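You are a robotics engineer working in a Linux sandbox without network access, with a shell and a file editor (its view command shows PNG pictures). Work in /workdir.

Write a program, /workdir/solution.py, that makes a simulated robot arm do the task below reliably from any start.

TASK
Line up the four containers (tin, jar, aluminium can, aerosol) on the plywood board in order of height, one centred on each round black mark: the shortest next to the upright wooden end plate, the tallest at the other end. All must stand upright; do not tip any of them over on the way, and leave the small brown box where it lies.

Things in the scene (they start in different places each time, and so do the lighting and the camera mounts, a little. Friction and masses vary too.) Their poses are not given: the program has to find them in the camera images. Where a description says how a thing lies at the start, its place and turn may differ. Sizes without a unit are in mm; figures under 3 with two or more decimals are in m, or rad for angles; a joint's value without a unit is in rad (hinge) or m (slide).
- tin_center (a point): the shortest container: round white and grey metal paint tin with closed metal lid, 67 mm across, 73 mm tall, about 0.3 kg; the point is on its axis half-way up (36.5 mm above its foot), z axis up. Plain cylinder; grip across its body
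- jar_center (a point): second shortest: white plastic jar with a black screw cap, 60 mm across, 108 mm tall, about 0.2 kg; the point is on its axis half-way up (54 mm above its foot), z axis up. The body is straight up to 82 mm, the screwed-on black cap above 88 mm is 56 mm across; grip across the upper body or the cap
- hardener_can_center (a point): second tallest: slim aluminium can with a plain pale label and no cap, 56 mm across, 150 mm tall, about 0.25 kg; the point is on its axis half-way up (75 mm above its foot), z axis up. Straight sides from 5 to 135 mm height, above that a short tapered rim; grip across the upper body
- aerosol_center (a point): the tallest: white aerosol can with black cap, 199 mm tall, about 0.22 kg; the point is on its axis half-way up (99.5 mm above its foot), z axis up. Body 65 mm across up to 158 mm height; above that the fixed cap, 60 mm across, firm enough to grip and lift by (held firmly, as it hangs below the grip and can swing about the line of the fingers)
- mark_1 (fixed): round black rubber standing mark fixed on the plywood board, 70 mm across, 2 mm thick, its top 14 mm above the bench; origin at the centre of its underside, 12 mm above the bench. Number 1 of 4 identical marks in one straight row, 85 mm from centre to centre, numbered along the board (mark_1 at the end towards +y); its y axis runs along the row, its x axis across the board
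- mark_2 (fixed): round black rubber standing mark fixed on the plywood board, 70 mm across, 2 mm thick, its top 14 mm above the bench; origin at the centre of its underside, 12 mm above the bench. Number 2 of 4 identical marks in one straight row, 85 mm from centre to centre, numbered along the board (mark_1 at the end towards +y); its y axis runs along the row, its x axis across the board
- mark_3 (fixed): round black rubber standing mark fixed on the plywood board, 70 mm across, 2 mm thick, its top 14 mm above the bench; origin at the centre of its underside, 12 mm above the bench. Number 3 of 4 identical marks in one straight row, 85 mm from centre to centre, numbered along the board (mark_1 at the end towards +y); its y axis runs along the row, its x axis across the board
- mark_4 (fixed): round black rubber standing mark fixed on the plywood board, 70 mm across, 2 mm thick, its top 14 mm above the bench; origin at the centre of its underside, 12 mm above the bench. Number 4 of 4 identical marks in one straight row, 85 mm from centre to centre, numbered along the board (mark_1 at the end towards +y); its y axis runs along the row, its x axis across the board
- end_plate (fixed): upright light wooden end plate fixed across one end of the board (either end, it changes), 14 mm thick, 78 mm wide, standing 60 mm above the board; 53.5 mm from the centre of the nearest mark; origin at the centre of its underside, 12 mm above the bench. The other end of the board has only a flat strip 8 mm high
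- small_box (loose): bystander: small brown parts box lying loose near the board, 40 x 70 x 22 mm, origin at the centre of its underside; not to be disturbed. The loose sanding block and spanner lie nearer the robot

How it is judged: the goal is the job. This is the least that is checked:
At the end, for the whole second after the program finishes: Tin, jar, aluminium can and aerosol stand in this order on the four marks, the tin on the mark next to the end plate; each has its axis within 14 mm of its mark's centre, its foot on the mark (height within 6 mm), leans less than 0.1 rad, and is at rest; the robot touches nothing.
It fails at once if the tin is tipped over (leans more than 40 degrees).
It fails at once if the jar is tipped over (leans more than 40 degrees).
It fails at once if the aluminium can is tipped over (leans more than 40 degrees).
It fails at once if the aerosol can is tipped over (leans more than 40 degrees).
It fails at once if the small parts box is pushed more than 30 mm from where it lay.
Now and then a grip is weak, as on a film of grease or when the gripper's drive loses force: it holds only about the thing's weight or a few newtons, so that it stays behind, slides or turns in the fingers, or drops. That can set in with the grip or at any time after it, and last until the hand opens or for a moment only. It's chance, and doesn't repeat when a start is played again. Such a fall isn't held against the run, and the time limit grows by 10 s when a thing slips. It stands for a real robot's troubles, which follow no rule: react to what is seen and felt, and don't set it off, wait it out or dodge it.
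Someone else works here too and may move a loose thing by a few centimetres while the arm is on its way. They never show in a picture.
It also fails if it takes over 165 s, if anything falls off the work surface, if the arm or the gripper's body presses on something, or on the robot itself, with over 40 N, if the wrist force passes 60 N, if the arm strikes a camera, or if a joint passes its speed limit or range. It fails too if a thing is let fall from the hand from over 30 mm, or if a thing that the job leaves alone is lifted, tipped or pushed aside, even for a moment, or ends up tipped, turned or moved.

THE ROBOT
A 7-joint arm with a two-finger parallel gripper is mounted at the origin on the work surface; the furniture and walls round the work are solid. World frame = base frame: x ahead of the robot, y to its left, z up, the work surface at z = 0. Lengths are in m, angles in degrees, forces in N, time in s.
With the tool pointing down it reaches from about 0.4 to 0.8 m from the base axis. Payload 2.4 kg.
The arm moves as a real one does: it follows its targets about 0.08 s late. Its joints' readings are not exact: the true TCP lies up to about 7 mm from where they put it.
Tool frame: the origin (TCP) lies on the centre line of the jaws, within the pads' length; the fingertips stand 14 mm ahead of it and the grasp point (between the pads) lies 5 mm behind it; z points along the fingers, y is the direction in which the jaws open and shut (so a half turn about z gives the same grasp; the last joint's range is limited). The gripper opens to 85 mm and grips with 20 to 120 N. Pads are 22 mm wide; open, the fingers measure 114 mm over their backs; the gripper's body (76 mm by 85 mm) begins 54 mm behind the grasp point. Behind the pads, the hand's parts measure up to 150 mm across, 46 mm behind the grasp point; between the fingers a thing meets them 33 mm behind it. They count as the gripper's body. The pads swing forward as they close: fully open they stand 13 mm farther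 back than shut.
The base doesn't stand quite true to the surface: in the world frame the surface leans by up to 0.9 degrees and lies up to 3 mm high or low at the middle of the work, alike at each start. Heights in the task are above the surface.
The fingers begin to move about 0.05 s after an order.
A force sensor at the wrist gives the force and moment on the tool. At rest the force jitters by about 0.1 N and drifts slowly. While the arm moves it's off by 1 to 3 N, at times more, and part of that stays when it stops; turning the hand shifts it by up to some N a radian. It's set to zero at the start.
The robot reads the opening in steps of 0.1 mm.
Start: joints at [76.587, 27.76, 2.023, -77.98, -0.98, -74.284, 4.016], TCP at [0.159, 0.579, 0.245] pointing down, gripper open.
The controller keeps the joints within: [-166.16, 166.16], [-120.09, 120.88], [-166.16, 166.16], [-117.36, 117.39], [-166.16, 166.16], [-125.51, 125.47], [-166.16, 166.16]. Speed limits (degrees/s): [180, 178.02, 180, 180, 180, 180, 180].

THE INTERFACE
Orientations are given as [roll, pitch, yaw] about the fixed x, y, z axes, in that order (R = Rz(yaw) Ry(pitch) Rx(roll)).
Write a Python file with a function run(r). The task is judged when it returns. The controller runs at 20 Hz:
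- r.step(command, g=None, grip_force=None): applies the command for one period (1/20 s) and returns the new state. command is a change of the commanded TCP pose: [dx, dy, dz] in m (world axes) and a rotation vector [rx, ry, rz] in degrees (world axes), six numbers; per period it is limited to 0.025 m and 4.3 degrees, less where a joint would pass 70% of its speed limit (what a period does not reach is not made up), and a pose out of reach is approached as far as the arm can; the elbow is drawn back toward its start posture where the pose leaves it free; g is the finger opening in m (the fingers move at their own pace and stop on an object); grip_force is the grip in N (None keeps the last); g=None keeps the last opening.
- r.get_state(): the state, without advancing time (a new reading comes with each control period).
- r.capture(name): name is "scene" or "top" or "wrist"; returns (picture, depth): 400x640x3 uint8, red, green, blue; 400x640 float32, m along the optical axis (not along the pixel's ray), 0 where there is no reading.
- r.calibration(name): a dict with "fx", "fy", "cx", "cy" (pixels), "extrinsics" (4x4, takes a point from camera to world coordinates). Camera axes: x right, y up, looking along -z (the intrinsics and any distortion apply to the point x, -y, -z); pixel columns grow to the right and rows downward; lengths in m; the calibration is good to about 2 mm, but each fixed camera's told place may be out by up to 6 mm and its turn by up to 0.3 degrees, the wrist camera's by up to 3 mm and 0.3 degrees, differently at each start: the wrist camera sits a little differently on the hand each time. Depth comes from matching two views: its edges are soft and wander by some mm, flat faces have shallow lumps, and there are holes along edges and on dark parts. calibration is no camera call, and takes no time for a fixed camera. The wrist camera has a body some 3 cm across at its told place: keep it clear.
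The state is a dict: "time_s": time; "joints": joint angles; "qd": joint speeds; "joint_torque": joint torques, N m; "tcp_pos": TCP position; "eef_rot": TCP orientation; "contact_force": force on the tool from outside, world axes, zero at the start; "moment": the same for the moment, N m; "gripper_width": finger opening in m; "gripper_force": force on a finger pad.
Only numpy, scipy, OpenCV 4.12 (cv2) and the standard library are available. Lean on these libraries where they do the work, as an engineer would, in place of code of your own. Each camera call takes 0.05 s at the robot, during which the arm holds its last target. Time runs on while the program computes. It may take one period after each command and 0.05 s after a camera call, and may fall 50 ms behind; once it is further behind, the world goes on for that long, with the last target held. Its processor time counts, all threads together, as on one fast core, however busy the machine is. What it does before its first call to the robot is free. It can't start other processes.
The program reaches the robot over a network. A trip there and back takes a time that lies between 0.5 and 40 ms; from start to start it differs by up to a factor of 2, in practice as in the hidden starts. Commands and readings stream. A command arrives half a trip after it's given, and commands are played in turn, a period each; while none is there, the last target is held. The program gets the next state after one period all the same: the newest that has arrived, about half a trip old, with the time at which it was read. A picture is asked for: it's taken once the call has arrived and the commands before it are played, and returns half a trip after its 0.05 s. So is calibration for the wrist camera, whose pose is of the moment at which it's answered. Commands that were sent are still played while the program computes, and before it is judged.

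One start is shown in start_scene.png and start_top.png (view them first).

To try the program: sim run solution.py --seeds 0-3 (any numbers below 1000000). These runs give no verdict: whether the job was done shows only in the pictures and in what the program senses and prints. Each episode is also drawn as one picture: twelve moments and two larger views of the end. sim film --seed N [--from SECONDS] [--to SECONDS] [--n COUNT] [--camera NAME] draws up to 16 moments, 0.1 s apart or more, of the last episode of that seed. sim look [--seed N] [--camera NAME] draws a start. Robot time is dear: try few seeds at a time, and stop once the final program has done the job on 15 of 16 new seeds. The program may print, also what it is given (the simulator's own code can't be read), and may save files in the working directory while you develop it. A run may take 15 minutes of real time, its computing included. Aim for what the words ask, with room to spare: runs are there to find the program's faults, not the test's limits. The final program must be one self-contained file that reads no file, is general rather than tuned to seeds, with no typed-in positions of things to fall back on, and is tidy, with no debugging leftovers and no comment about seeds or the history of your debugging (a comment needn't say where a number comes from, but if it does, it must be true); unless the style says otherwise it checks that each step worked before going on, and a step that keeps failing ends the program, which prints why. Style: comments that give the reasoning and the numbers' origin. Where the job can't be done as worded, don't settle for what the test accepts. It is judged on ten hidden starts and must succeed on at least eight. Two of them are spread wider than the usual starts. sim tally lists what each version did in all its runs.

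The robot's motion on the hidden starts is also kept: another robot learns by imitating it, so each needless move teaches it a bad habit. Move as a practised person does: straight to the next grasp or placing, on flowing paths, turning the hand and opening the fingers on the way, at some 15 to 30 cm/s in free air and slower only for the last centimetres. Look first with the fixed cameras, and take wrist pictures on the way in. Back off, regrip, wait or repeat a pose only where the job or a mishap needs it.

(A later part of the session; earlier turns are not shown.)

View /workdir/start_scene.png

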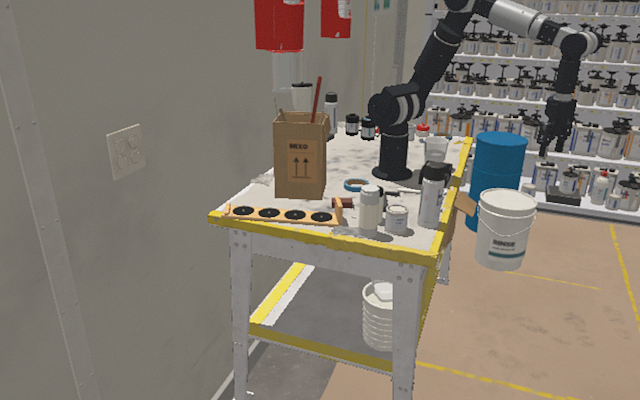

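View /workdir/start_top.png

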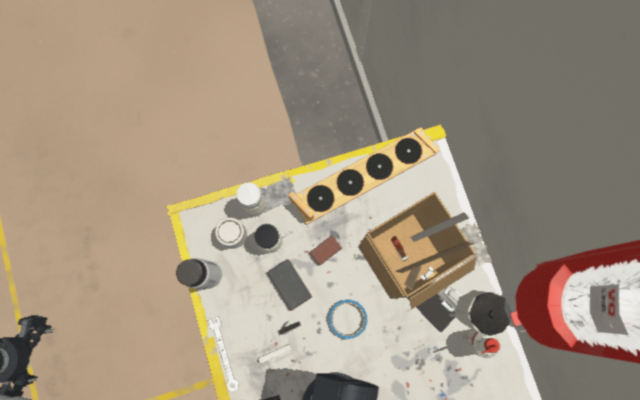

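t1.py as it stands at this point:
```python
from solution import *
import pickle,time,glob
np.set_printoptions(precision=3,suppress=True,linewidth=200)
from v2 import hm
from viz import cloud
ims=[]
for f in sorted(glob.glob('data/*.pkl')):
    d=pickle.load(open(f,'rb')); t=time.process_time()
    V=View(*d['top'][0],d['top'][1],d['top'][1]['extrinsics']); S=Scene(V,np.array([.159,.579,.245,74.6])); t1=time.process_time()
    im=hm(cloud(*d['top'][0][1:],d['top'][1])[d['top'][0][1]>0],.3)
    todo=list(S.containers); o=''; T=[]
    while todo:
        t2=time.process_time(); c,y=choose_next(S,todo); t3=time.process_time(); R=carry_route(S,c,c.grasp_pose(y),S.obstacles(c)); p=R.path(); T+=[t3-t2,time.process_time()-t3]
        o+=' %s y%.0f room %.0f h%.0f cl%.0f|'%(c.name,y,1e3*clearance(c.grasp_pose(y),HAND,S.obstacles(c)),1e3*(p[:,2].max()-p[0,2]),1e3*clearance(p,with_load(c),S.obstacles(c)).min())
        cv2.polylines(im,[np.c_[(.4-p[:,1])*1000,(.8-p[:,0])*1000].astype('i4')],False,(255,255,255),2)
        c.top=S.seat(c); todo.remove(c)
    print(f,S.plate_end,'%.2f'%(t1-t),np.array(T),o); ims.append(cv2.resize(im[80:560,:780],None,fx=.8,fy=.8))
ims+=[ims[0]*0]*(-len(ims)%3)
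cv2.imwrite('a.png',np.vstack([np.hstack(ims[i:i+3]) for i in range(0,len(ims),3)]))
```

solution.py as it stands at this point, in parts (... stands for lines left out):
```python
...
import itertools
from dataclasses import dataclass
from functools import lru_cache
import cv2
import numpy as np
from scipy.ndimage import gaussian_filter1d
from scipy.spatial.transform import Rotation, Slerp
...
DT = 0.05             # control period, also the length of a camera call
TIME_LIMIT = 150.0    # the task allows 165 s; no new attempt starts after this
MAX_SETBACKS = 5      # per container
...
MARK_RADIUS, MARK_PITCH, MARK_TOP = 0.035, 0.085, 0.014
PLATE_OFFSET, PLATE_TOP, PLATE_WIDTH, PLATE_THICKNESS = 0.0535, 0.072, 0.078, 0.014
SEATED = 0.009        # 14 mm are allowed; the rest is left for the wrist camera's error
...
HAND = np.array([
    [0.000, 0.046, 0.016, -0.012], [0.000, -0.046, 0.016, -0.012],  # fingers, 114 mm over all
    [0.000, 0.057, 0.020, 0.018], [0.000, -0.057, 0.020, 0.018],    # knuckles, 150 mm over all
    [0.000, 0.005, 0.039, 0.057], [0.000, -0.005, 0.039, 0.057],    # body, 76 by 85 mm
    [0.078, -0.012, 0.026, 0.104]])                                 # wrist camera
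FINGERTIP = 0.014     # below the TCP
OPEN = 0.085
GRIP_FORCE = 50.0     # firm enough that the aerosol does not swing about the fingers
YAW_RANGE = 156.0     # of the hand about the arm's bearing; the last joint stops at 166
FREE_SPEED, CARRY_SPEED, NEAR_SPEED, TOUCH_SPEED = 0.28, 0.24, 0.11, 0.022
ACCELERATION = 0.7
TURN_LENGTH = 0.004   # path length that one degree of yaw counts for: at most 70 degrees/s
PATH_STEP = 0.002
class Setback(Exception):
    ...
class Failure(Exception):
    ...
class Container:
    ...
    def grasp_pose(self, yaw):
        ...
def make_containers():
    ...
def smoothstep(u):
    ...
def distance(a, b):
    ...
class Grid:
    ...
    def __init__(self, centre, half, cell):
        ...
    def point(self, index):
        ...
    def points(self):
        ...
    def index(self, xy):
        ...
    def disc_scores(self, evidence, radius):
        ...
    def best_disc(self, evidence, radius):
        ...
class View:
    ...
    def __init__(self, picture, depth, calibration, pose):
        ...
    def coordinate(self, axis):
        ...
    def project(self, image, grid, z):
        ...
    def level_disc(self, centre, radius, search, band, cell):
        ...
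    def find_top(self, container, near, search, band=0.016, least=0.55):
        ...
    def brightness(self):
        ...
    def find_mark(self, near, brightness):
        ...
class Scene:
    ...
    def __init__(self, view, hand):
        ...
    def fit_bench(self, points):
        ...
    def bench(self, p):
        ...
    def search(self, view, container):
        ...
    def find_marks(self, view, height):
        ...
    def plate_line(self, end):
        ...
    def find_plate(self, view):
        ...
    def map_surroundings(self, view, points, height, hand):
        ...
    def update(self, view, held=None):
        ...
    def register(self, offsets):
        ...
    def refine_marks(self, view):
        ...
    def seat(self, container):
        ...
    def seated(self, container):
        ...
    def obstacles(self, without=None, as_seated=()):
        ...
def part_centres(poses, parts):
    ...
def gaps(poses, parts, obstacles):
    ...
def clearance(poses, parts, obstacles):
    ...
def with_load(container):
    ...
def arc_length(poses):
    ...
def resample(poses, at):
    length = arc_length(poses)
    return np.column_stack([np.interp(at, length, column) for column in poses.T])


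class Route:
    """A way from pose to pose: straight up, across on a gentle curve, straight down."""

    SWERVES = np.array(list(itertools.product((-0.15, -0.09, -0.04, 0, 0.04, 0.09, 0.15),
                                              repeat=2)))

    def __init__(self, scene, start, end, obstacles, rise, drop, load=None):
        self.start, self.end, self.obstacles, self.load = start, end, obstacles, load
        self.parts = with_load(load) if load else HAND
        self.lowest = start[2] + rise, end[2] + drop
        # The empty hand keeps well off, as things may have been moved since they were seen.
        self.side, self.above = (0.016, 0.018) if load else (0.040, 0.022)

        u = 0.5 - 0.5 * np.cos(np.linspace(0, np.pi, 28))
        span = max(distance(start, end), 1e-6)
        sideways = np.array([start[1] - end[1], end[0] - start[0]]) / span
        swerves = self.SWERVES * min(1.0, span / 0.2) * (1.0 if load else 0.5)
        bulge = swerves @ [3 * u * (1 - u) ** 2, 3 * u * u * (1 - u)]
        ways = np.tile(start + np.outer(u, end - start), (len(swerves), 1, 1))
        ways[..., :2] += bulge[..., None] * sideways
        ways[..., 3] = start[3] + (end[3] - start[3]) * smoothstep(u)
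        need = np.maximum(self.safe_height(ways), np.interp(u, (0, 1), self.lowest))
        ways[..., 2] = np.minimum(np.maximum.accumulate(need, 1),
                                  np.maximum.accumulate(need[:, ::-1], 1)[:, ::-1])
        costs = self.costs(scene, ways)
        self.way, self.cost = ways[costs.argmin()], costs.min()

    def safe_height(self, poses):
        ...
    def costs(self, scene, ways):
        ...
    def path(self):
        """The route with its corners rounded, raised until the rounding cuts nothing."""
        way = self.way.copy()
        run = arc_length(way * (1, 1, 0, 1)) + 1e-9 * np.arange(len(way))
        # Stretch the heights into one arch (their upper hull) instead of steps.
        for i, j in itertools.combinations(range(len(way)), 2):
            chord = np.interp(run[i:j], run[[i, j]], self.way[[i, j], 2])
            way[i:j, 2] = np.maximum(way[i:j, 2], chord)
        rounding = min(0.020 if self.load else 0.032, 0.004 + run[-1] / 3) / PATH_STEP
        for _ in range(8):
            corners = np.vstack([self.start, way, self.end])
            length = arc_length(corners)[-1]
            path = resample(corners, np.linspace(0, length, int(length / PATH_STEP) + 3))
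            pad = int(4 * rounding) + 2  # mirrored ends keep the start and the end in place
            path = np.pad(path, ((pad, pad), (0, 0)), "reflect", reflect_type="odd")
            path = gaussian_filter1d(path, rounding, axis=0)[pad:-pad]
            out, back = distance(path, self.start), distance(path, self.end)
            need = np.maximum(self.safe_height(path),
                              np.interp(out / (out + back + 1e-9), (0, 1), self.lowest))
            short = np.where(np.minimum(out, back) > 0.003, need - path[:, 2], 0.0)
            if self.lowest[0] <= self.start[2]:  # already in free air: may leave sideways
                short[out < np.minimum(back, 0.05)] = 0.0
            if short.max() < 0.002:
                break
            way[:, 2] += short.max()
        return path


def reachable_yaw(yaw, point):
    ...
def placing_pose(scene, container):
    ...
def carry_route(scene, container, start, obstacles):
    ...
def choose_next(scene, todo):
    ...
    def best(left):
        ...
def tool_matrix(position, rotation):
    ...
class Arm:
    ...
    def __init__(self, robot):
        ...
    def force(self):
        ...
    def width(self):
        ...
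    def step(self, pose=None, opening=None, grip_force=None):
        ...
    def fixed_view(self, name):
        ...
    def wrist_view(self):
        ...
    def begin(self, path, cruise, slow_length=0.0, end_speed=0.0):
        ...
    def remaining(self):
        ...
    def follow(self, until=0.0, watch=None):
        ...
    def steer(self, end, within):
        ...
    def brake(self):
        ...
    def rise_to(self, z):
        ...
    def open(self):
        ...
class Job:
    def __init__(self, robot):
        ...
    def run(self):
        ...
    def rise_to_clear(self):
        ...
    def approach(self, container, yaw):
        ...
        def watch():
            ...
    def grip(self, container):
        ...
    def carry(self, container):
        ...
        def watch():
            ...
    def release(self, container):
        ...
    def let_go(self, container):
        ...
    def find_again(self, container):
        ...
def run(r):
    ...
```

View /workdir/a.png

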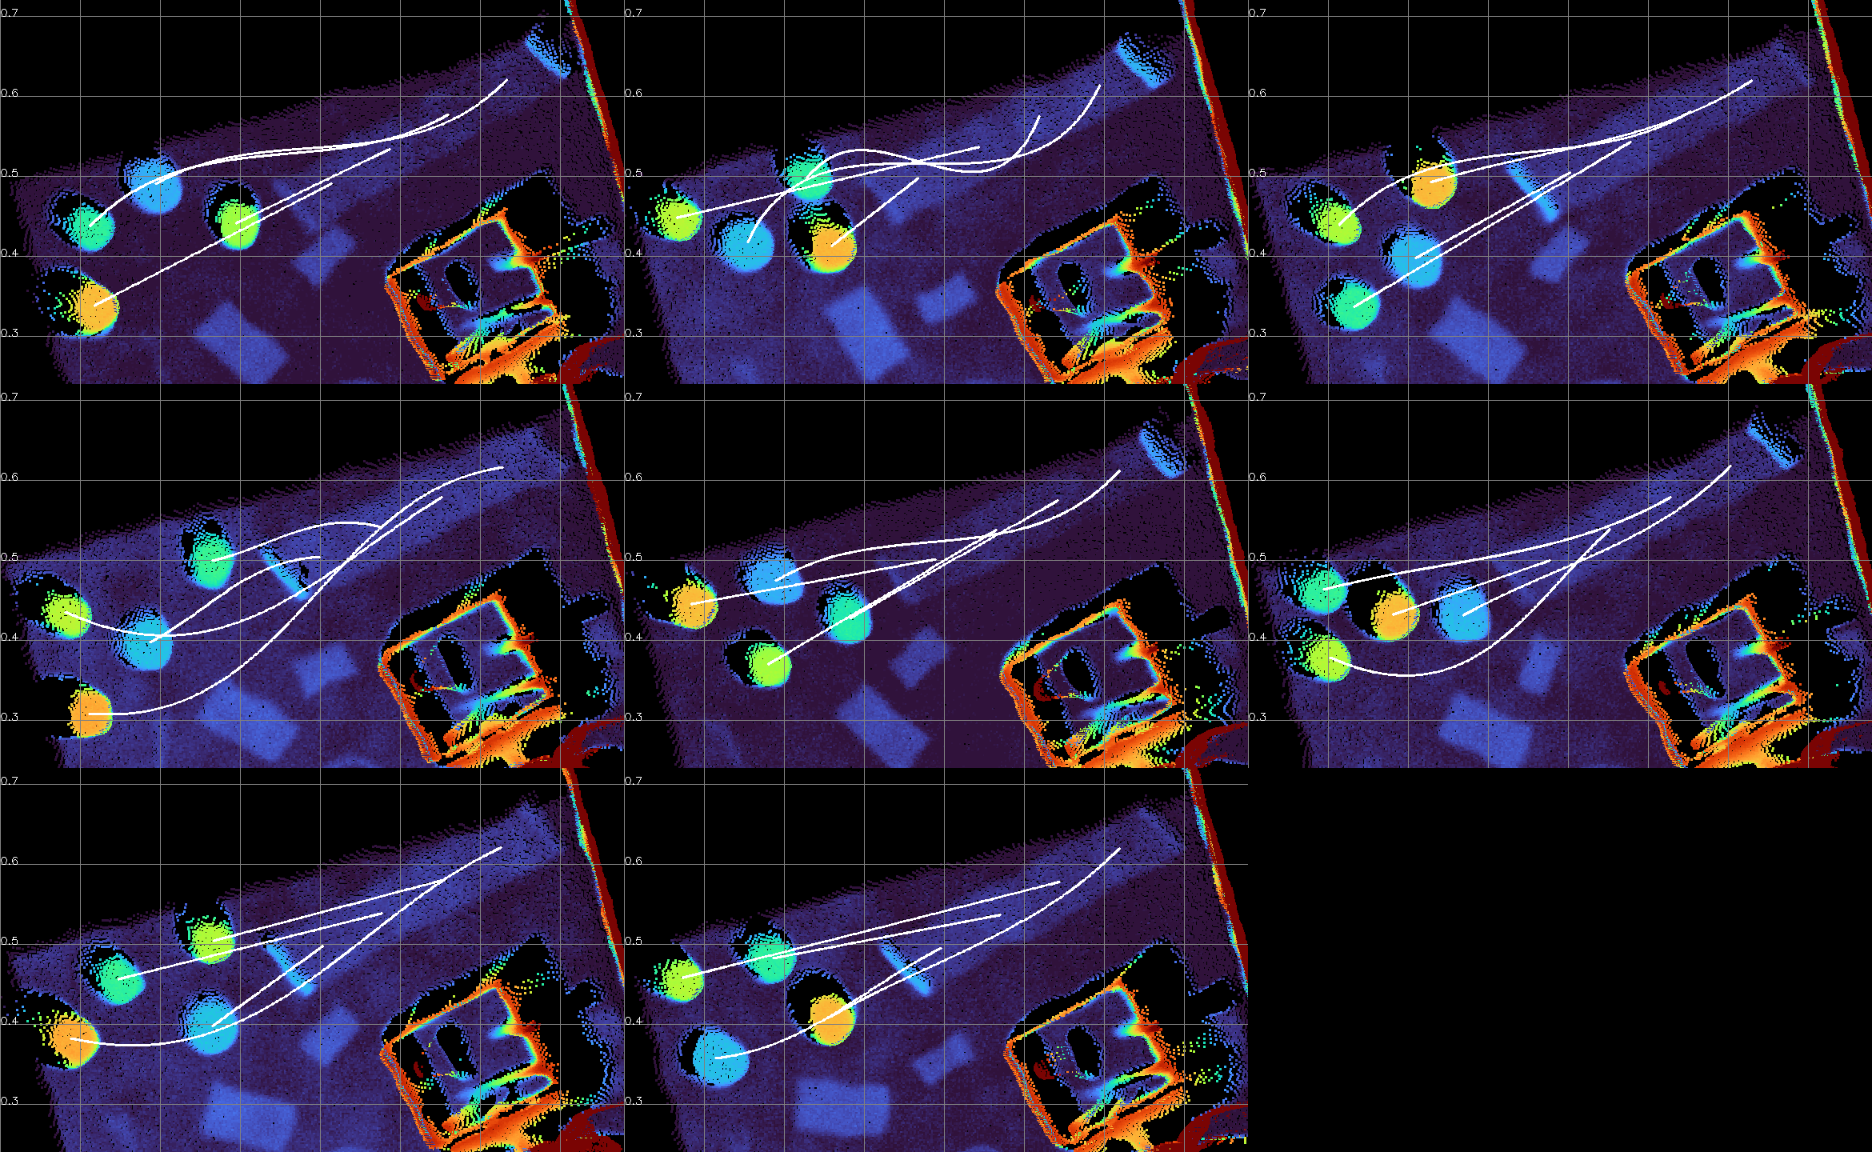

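```bash
cd /workdir; python3 - <<'E'
s=open('solution.py').read()
s=s.replace('''        ways[..., 2] = np.minimum(np.maximum.accumulate(need, 1),
                                  np.maximum.accumulate(need[:, ::-1], 1)[:, ::-1])
        costs = self.costs(scene, ways)
''','''        # One arch instead of steps: the lowest of the straight lines that clear all needs.
        lines = self.SLOPES[:, None, None] * u
        ways[..., 2] = ((need - lines).max(-1, keepdims=True) + lines).min(0)
        costs = self.costs(scene, ways) + 4 * (swerves ** 2 + np.diff(swerves) ** 2).sum(1)
''')
s=s.replace('''                                              repeat=2)))
''','''                                              repeat=2)))
    SLOPES = 0.03 * np.sinh(np.linspace(-5, 5, 25))
''')
s=s.replace('''        run = arc_length(way * (1, 1, 0, 1)) + 1e-9 * np.arange(len(way))
        # Stretch the heights into one arch (their upper hull) instead of steps.
        for i, j in itertools.combinations(range(len(way)), 2):
            chord = np.interp(run[i:j], run[[i, j]], self.way[[i, j], 2])
            way[i:j, 2] = np.maximum(way[i:j, 2], chord)
        rounding = min(0.020 if self.load else 0.032, 0.004 + run[-1] / 3) / PATH_STEP
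''','''        rounding = min(0.020 if self.load else 0.032, 0.004 + arc_length(way)[-1] / 3) / PATH_STEP
''')
open('solution.py','w').write(s)
E
OMP_NUM_THREADS=1 python3 t1.py; cat > go.sh <<'E'
cat solution.py dbg.py > dev.py; sim run dev.py --seeds $1
E
time sh go.sh 0-3
```

```text
data/g00.pkl 3 0.07 [0.091 0.004 0.034 0.004 0.012 0.004 0.003 0.004]  tin y121 room 23 h196 cl11| jar y46 room 22 h109 cl21| can y121 room 133 h57 cl27| aerosol y121 room 374 h54 cl24|
data/g01.pkl 3 0.06 [0.094 0.004 0.034 0.005 0.012 0.004 0.003 0.003]  jar y27 room 19 h57 cl19| tin y117 room 17 h270 cl11| can y117 room 114 h113 cl18| aerosol y117 room 178 h55 cl25|
data/g02.pkl 0 0.06 [0.093 0.004 0.035 0.004 0.012 0.004 0.003 0.004]  aerosol y117 room 1000 h106 cl31| can y124 room 19 h105 cl14| jar y117 room 50 h104 cl18| tin y117 room 139 h113 cl10|
data/g03.pkl 0 0.06 [0.101 0.005 0.037 0.004 0.012 0.004 0.003 0.004]  aerosol y116 room 1000 h102 cl23| can y116 room 148 h134 cl14| jar y116 room 45 h108 cl18| tin y116 room 156 h113 cl10|
data/g04.pkl 3 0.06 [0.096 0.005 0.036 0.004 0.012 0.004 0.003 0.004]  tin y48 room 16 h108 cl11| jar y116 room 49 h57 cl22| can y116 room 23 h57 cl23| aerosol y116 room 341 h54 cl24|
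data/g05.pkl 3 0.06 [0.097 0.004 0.036 0.005 0.012 0.004 0.003 0.004]  tin y133 room 11 h57 cl11| jar y43 room 15 h246 cl15| can y118 room 24 h116 cl17| aerosol y118 room 246 h56 cl24|
data/g06.pkl 0 0.06 [0.097 0.005 0.036 0.004 0.012 0.004 0.003 0.004]  aerosol y119 room 1000 h134 cl19| can y119 room 85 h105 cl14| jar y119 room 47 h108 cl18| tin y119 room 87 h111 cl10|
data/g07.pkl 0 0.06 [0.096 0.004 0.035 0.004 0.012 0.004 0.003 0.004]  aerosol y119 room 1000 h105 cl39| can y119 room 64 h144 cl14| jar y119 room 77 h104 cl18| tin y119 room 231 h112 cl10|
seed 0: ran (28.98 s, 0.23 s of it while the program computed)
  peaks (forces smoothed over 0.04 s; joint_speed as a share of its limit): {'wrist_N': 30.02, 'joint_speed': 0.32}
  printed:
    Done. Distance from the marks' centres: tin 2.2 mm, jar 1.0 mm, can 4.8 mm, aerosol 1.4 mm
    log 838303 0.0 aerosol y117 w56.7 F15| 7.1 can y132 w54.4 F7| 14.4 jar y117 w57.6 F24| 21.3 tin y117 w65.9 F33| slow [(0.3, 0.16), (7.2, 0.05)]
seed 1: ran (32.25 s, 0.23 s of it while the program computed)
  peaks (forces smoothed over 0.04 s; joint_speed as a share of its limit): {'wrist_N': 20.4, 'joint_speed': 0.37}
  printed:
    26.7 s, aerosol: it slipped out of the fingers
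    Done. Distance from the marks' centres: tin 0.9 mm, jar 2.9 mm, can 4.0 mm, aerosol 2.8 mm
    log 810934 0.0 tin y117 w65.6 F16| 8.4 jar y35 w57.4 F15| 15.8 can y117 w54.4 F21| 22.7 aerosol y117 w56.5 26.7 aerosol y117 w56.5 F19| slow [(0.3, 0.16), (8.5, 0.05)]
seed 2: ran (27.87 s, 0.22 s of it while the program computed)
  peaks (forces smoothed over 0.04 s; joint_speed as a share of its limit): {'wrist_N': 30.57, 'joint_speed': 0.34}; upsets: ['tin was moved 19 mm at 2.7 s']
  printed:
    Done. Distance from the marks' centres: tin 2.0 mm, jar 0.0 mm, can 0.7 mm, aerosol 1.3 mm
    log 469900 0.0 aerosol y116 w57.1 F13| 7.2 can y116 w54.7 F18| 14.8 jar y116 w57.8 F26| 20.2 tin y116 w65.7 F32| slow [(0.3, 0.16), (7.3, 0.05)]
seed 3: ran (33.62 s, 0.23 s of it while the program computed)
  peaks (forces smoothed over 0.04 s; joint_speed as a share of its limit): {'wrist_N': 21.57, 'joint_speed': 0.39}; upsets: ['tin was moved 25 mm at 1.8 s']
  printed:
    2.7 s, tin: things have moved, so the grasp is planned anew
    Done. Distance from the marks' centres: tin 1.9 mm, jar 8.3 mm, can 0.7 mm, aerosol 2.2 mm
    log 989248 0.0 tin y121 2.7 jar y-29 w57.4 F14| 11.9 tin y121 w65.9 F16| 19.7 can y121 w54.5 F21| 25.5 aerosol y121 w56.4 F22| slow [(0.3, 0.17), (2.7, 0.1)]
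seed 0 drawn, picture: /workdir/pics/film_13_0.png
seed 1 drawn, picture: /workdir/pics/film_13_1.png
seed 2 drawn, picture: /workdir/pics/film_13_2.png
seed 3 drawn, picture: /workdir/pics/film_13_3.png
4 run

real	0m48.690s
user	0m0.028s
sys	0m0.006s
```

View /workdir/pics/film_13_1.png

```bash
cd /workdir; cat > lg.py <<'E'
import sys,pickle,numpy as np
np.set_printoptions(precision=1,suppress=True,linewidth=200)
log,pics,cals=pickle.load(open('logs/%s.pkl'%sys.argv[1],'rb'))
a,b=map(float,sys.argv[2:4]); pt=[p[3]['time_s'] for p in pics]; last=0
for c,g,f,s in log:
    t=s['time_s']
    if a<=t<=b: print('%.2f'%t,'P' if any(last<x<=t for x in pt) else ' ',np.array(c[:3])*1e3,g,s['tcp_pos']*1e3,'%.0f'%s['eef_rot'][2],s['contact_force'],'%.1f %.0f'%(s['gripper_width']*1e3,s['gripper_force']))
    last=t
E
python3 lg.py 810934 24.3 27.6; echo; python3 lg.py 838303 26.8 28.6; echo;  python3 lg.py 989248 10 12
```

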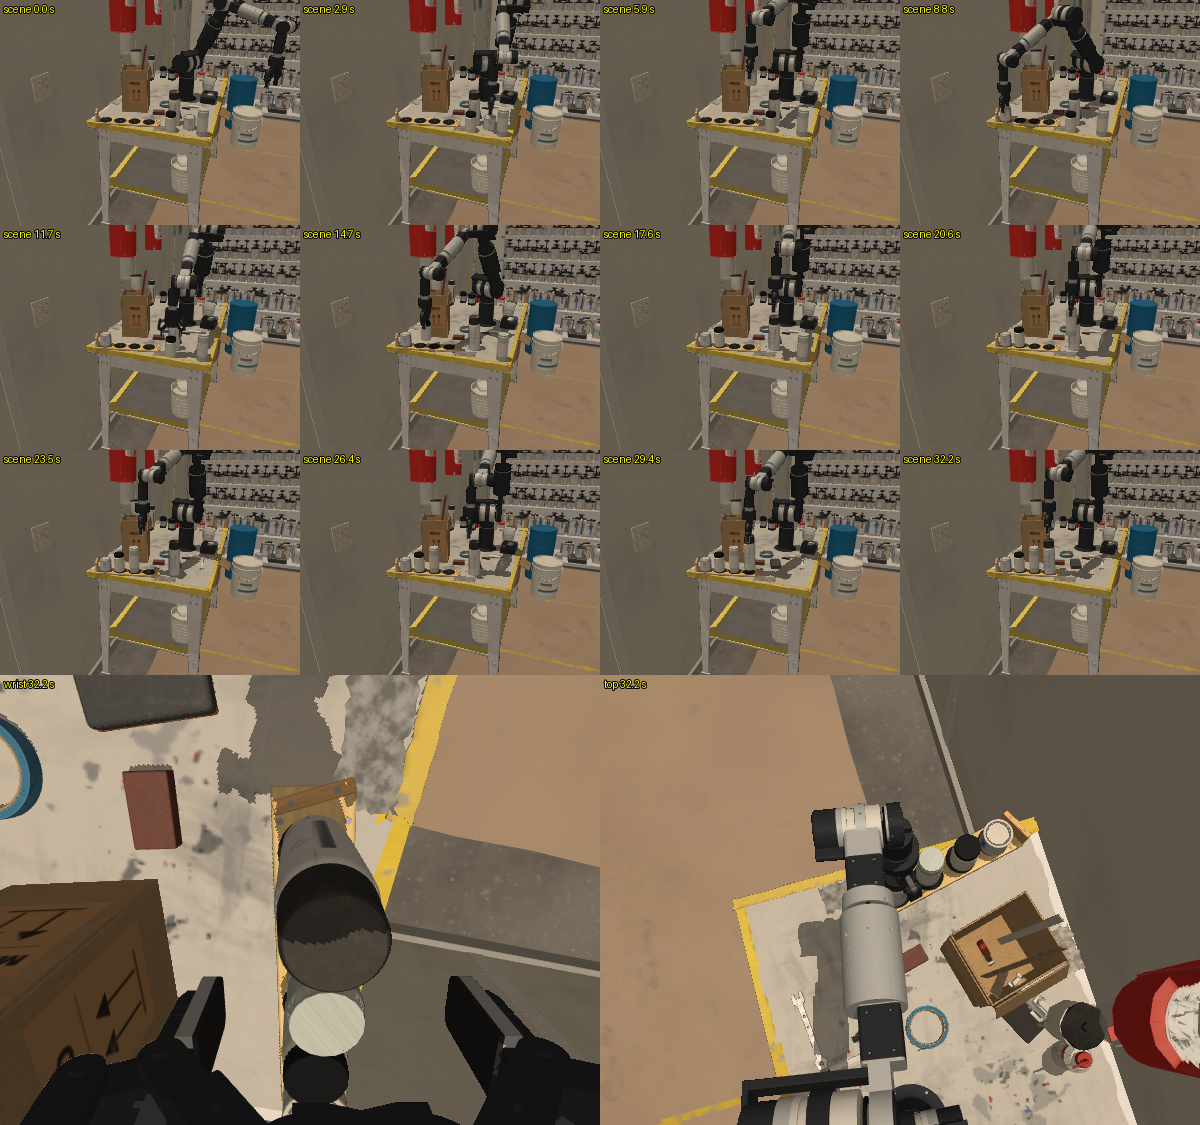

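```text
24.33   [-0.3  0.7 -7.6] None [419.7 131.4 239.2] 117 [ 0.5 -0.2  0.7] 85.0 0
24.38   [-0.2  0.3 -5.9] None [418.  133.6 229.9] 117 [ 0.1  0.6 -0.4] 85.0 0
24.43   [-0.1  0.2 -5.5] None [416.8 134.9 221.4] 117 [ 0.3  0.7 -0.6] 85.0 0
24.48   [-0.1  0.1 -5.5] None [416.4 135.5 214.5] 117 [ 1.   1.  -0.3] 85.0 0
24.53   [-0.1  0.1 -5.5] None [416.6 135.6 208.8] 117 [ 0.7  0.9 -0.5] 85.0 0
24.58   [-0.   0.1 -5.5] None [416.9 135.5 203.5] 117 [0.5 0.8 0. ] 85.0 0
24.63   [-0.   0.  -5.5] None [417.  135.5 198.1] 117 [ 0.2  0.8 -0.4] 85.0 0
24.68   [-0.   0.  -5.3] None [416.9 135.6 192.5] 117 [0.7 1.  0.1] 85.0 0
24.73   [-0.   0.  -3.2] None [416.7 135.6 186.8] 117 [ 1.1  1.1 -0. ] 85.0 0
24.78   [-0.   0.  -1.6] None [416.3 135.6 181.6] 117 [ 0.9  1.  -1. ] 85.0 0
24.83   [-0.   0.  -0.7] None [415.8 135.5 177.7] 117 [ 0.4  0.9 -0.8] 85.0 0
24.88   [0. 0. 0.] 0.0 [415.6 135.5 175.6] 117 [ 0.5  0.6 -0.3] 85.0 0
24.93   [0. 0. 0.] None [415.8 135.7 175. ] 117 [ 0.8  0.9 -0.1] 83.6 0
24.98   [0. 0. 0.] None [415.8 135.7 174.9] 117 [0.7 0.7 0.2] 77.3 0
25.03   [0. 0. 0.] None [415.7 135.7 175. ] 117 [0.7 0.7 0.1] 70.5 0
25.08   [0. 0. 0.] None [415.5 135.7 175. ] 117 [0.8 0.8 0.2] 63.4 0
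25.13   [0. 0. 0.] None [415.9 135.8 175.5] 117 [ 1.7 -0.3 16.1] 56.6 54
25.18   [0. 0. 0.] None [416.2 135.8 175.7] 117 [ 1.1  0.6 -1.3] 56.5 53
25.23   [ 0.  -0.   1.7] None [416.1 135.9 175.7] 117 [1.1 0.6 2.2] 56.5 54
25.28   [ 0.  -0.   3.5] None [416.  135.9 175.7] 117 [ 0.9  0.8 -2.2] 56.5 53
25.33   [ 0.  -0.   5.2] None [415.5 135.8 176.5] 117 [ 0.4  0.9 -1.2] 56.5 51
25.38   [ 0.1 -0.1  7. ] None [415.2 135.7 179.1] 117 [ 0.4  1.3 -1.3] 56.8 32
25.43   [ 0.3 -0.4  8.7] None [415.1 135.6 184.2] 117 [ 0.3  0.7 -0.5] 57.3 6
25.48   [ 1.  -1.2  9.3] None [415.4 135.5 191.3] 117 [ 0.5  0.4 -0.9] 57.0 2
25.53   [ 1.7 -2.2  6.9] None [416.  135.2 200. ] 117 [ 0.5  0.4 -1. ] 56.0 3
25.58   [ 2.6 -3.3  4.8] None [417.2 134.7 209.3] 117 [0.3 1.  0.5] 53.1 0
25.63   [ 3.8 -4.7  3.3] None [419.4 133.3 217.3] 117 [0.3 0.7 0.8] 45.6 0
25.68   [ 5.2 -6.6  2. ] None [422.3 130.5 223.1] 117 [0.5 1.1 0.5] 37.8 0
25.73   [ 2.9 -3.6  0.5] None [425.9 125.9 226.9] 117 [0.2 0.9 0.5] 29.8 0
25.78   [ 0.4 -0.5  0.1] None [430.4 120.  229.2] 117 [0.4 0.5 0.2] 21.8 0
25.83   [0. 0. 0.] 0.085 [433.9 115.2 229.8] 117 [ 1.7 -0.3  1.1] 13.8 0
25.88   [0. 0. 0.] None [435.  112.9 229.2] 117 [1.2 0.2 0. ] 9.8 0
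25.93   [0. 0. 0.] None [434.8 112.6 228.6] 117 [0.5 0.9 0.2] 16.7 0
25.98   [0. 0. 0.] None [434.7 112.7 228.6] 117 [0.5 0.7 0.1] 24.2 0
26.03   [0. 0. 0.] None [434.6 112.9 228.6] 117 [0.6 0.7 0.3] 31.7 0
26.08   [0. 0. 0.] None [434.6 112.9 228.6] 117 [0.6 0.7 0.2] 39.2 0
26.13   [0. 0. 0.] None [434.5 113.  228.6] 117 [0.4 0.7 0. ] 46.6 0
26.18   [0. 0. 0.] None [434.4 113.  228.6] 117 [0.5 0.7 0.1] 54.1 0
26.23   [0. 0. 0.] None [434.3 113.  228.6] 117 [0.6 0.6 0. ] 61.4 0
26.28   [0. 0. 0.] None [434.2 113.  228.6] 117 [0.5 0.7 0. ] 68.5 0
26.33   [0. 0. 0.] None [434.2 113.1 228.6] 117 [0.6 0.7 0.1] 75.4 0
26.38   [0. 0. 0.] None [434.1 113.1 228.6] 117 [0.4 0.7 0.1] 82.0 0
26.43   [0. 0. 0.] None [434.  113.1 228.6] 117 [ 0.5  0.6 -0.1] 84.9 0
26.48   [0. 0. 0.] None [434.  113.1 228.5] 117 [0.6 0.7 0.1] 85.0 0
26.53   [0. 0. 0.] None [433.9 113.1 228.4] 117 [ 0.4  0.5 -0.1] 85.0 0
26.58   [0. 0. 0.] None [433.9 113.1 228.3] 117 [ 0.6  0.7 -0. ] 85.0 0
26.80 P [-0.3  0.5  1.6] None [433.9 113.1 228.3] 117 [0.4 0.5 0.2] 85.0 0
26.85   [-0.8  1.2  3.2] None [433.8 113.2 228.5] 117 [0.4 0.5 0. ] 85.0 0
26.90   [-1.8  2.5  4.2] None [433.2 113.6 229.4] 117 [0.4 0.7 0. ] 85.0 0
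26.95   [-2.6  3.7  2.7] None [432.3 114.7 231.8] 117 [ 0.6  0.8 -0.1] 85.0 0
27.00   [-3.3  4.7  0.7] None [430.9 116.7 235.6] 117 [0.9 0.2 0.6] 85.0 0
27.05   [-3.2  4.4 -1.4] None [429.1 120.2 239.2] 117 [0.1 0.4 0.4] 85.0 0
27.10   [-2.4  3.1 -3.3] None [427.  125.1 241.5] 117 [0.8 0.4 1.3] 85.0 0
27.15   [-1.7  1.9 -5.3] None [423.8 130.  241.2] 117 [0.5 0.6 1.3] 85.0 0
27.20   [-1.1  0.8 -7.6] None [420.9 133.9 238. ] 117 [0.5 1.2 1.2] 85.0 0
27.25   [-0.4  0.2 -7.3] None [418.8 136.3 232.8] 117 [0.2 1.3 1.3] 85.0 0
27.30   [-0.   0.1 -5.5] None [417.2 137.2 225.7] 117 [0.2 0.8 0.7] 85.0 0
27.35   [-0.   0.  -5.5] None [416.1 137.6 218.2] 117 [ 0.1  0.7 -0.1] 85.0 0
27.40   [-0.   0.  -5.5] None [415.7 137.6 211.6] 117 [0.3 1.1 0.1] 85.0 0
27.45   [-0.   0.  -5.5] None [415.9 137.5 205.8] 117 [ 0.5  1.  -0.5] 85.0 0
27.50   [-0.   0.  -5.5] None [416.3 137.3 200.3] 117 [0.4 0.6 0.6] 85.0 0
27.55   [-0.   0.  -5.5] None [416.6 137.  194.8] 117 [0.9 0.2 0.3] 85.0 0
27.60   [ 0.   0.  -4.1] None [416.6 136.8 189.1] 117 [1.  0.8 0.2] 85.0 0

26.82   [0. 0. 0.] 0.085 [501.3  -1.7  54.8] 117 [-1.4 -0.4 -2.2] 68.3 0
26.88   [0. 0. 0.] None [501.4  -1.7  54.8] 117 [-1.8 -0.  -0.5] 75.1 0
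26.93   [0. 0. 0.] None [501.5  -1.7  54.8] 117 [-1.5  0.1 -0. ] 81.6 0
27.06 P [0.  0.  1.8] None [501.6  -1.8  54.8] 117 [-1.1 -0.1  0. ] 85.0 0
27.11   [0.  0.  3.5] None [501.3  -1.9  55.1] 117 [-0.7  0.1 -0.4] 85.0 0
27.16   [0.  0.  5.3] None [500.5  -2.   56.4] 117 [-1.1 -0.4 -0.5] 85.0 0
27.21   [0. 0. 7.] None [499.3  -2.   59.5] 117 [-1.7 -0.3 -0.8] 85.0 0
27.26   [0.  0.  8.8] None [498.8  -2.   64.7] 117 [-1.1 -0.2 -1.2] 85.0 0
27.31   [ 0.   0.  10.5] None [499.1  -1.7  72.2] 117 [-0.7  0.2 -1.4] 85.0 0
27.36   [ 0.  0. 10.] None [499.6  -1.5  81.5] 117 [-1.4  0.3 -0.9] 85.0 0
27.41   [0.  0.  8.1] None [500.   -1.6  91.9] 117 [-1.4 -0.3 -0.1] 85.0 0
27.46   [0.  0.  6.4] None [500.6  -1.6 102.2] 117 [-1.3  0.1  0.8] 85.0 0
27.51   [0.  0.  4.6] None [501.2  -1.7 111.1] 117 [-0.4  0.3  1.5] 85.0 0
27.56   [0.  0.  2.9] None [501.6  -1.7 117.8] 117 [-1.1 -0.   0.5] 85.0 0
27.61   [0.  0.  1.1] None [501.7  -1.7 122.4] 117 [-1.   0.1  1. ] 85.0 0
27.66   [0.  0.  0.7] None [501.6  -1.8 125. ] 117 [-1.1  0.1  0.6] 85.0 0

10.04   [ 1.3 -6.9 -1.1] None [559.  -25.2 169.4] 95 [-0.3  0.9 -2.3] 57.4 54
10.09   [ 1.2 -7.1 -1.2] None [560.3 -31.9 168.3] 97 [-0.   0.5 -2.2] 57.4 54
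10.14   [ 1.2 -7.4 -1.2] None [561.5 -38.8 167.2] 100 [-0.9  0.6 -2.1] 57.4 54
10.19   [ 1.2 -7.6 -1.2] None [562.8 -45.8 166. ] 102 [-0.2  0.5 -2. ] 57.4 54
10.24   [ 1.2 -8.  -1.3] None [564.  -53.2 164.9] 104 [ 0.3 -0.5 -1.9] 57.4 54
10.29   [ 1.2 -8.3 -1.4] None [565.2 -60.8 163.6] 106 [-0.3 -0.7 -1.2] 57.4 54
10.34   [ 1.1 -8.8 -1.4] None [566.4 -68.7 162.3] 109 [-0.4 -0.  -2.2] 57.4 54
10.39   [ 1.1 -9.3 -1.5] None [567.6 -77.  161. ] 111 [-0.3  1.2 -2.1] 57.4 54
10.44   [ 1.1 -9.8 -1.7] None [568.8 -85.7 159.6] 113 [-1.3 -0.2 -2.6] 57.4 54
10.49   [  1.  -10.3  -2.1] None [569.9 -94.8 158.1] 115 [-1.5  0.3 -1.5] 57.4 54
10.63 P [  0.9 -10.6  -3.3] None [ 572.  -117.1  153.7] 117 [-0.4 -2.  -2.6] 57.4 54
10.68   [ 0.7 -9.8 -4.9] None [ 572.2 -119.   152.9] 118 [-1.   2.3 -1.7] 57.4 54
10.73   [ 0.5 -7.4 -5.7] None [ 573.4 -124.4  151. ] 119 [ 0.2  1.9 -1.6] 57.4 54
10.78   [ 0.3 -5.3 -6.8] None [ 574.9 -132.7  147.1] 120 [-0.7  0.3 -1.6] 57.4 54
10.83   [ 0.2 -3.2 -7.1] None [ 576.  -140.6  141.5] 120 [-0.6 -0.1 -1.4] 57.4 54
10.88   [ 0.1 -1.4 -5.7] None [ 576.3 -146.8  134.6] 120 [-0.8 -0.5 -2.6] 57.4 54
10.93   [ 0.  -0.7 -5.5] None [ 576.8 -151.   127.5] 120 [-0.1 -1.2 -1.7] 57.4 54
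10.98   [ 0.  -0.4 -5.5] None [ 576.7 -153.2  120.8] 120 [-0.  -1.  -2.3] 57.4 54
11.03   [ 0.  -0.2 -5.4] None [ 576.4 -154.3  114.7] 120 [-0.7 -0.4 -2.1] 57.4 54
11.08   [ 0.  -0.1 -3.7] None [ 576.1 -154.9  109. ] 121 [-0.4  0.3 -2.6] 57.4 54
11.13   [ 0.  -0.  -1.9] None [ 576.  -155.1  103.7] 121 [-0.1  0.1 -2.7] 57.4 54
11.18   [ 0.  -0.  -0.6] None [ 575.6 -155.1   99.6] 121 [-0.1  0.5 -2.8] 57.4 54
11.23   [ 0.   0.  -1.1] None [ 575.4 -154.9   97.2] 121 [-0.7  0.  -2.4] 57.4 54
11.28   [ 0.   0.  -1.1] None [ 575.6 -154.7   96.2] 121 [-0.4  0.  -2.3] 57.4 54
11.33   [ 0.   0.  -1.1] None [ 576.  -154.7   95.7] 121 [-0.4  0.1 -1.9] 57.4 54
11.38   [ 0.   0.  -1.1] None [ 576.3 -154.7   95.1] 121 [-0.3  0.2 -1.7] 57.4 54
11.43   [ 0.   0.  -1.1] None [ 576.5 -154.7   94.3] 121 [-0.4  0.1 -1.8] 57.4 54
11.48   [ 0.   0.  -1.1] None [ 576.6 -154.7   93.3] 121 [-0.6  0.1 -2. ] 57.4 54
11.53   [ 0.   0.  -1.1] None [ 576.9 -155.2   92.5] 121 [ 0.4 -2.8 10.4] 57.4 55
11.58   [0.  0.  3.4] 0.085 [ 577.4 -156.2   92.1] 121 [ 1.6 -2.9 13.9] 57.4 55
11.63   [0. 0. 0.] 0.085 [ 577.3 -156.4   91.9] 121 [ 0.  -0.5  1.5] 58.9 15
11.68   [0. 0. 0.] None [ 576.3 -155.2   91.8] 121 [-0.1  0.1  0.5] 65.6 0
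11.73   [0. 0. 0.] None [ 575.8 -154.6   91.8] 121 [-0.3  0.1 -0.1] 72.6 0
11.78   [0. 0. 0.] None [ 575.6 -154.4   91.8] 121 [-0.6 -0.1 -0.4] 79.2 0
11.92 P [-0.   0.   1.7] None [ 575.8 -154.6   92.4] 121 [-0.1  0.  -0.2] 85.0 0
11.97   [-0.   0.   3.5] None [ 575.7 -154.6   92.5] 121 [-0.2  0.  -0.5] 85.0 0
```

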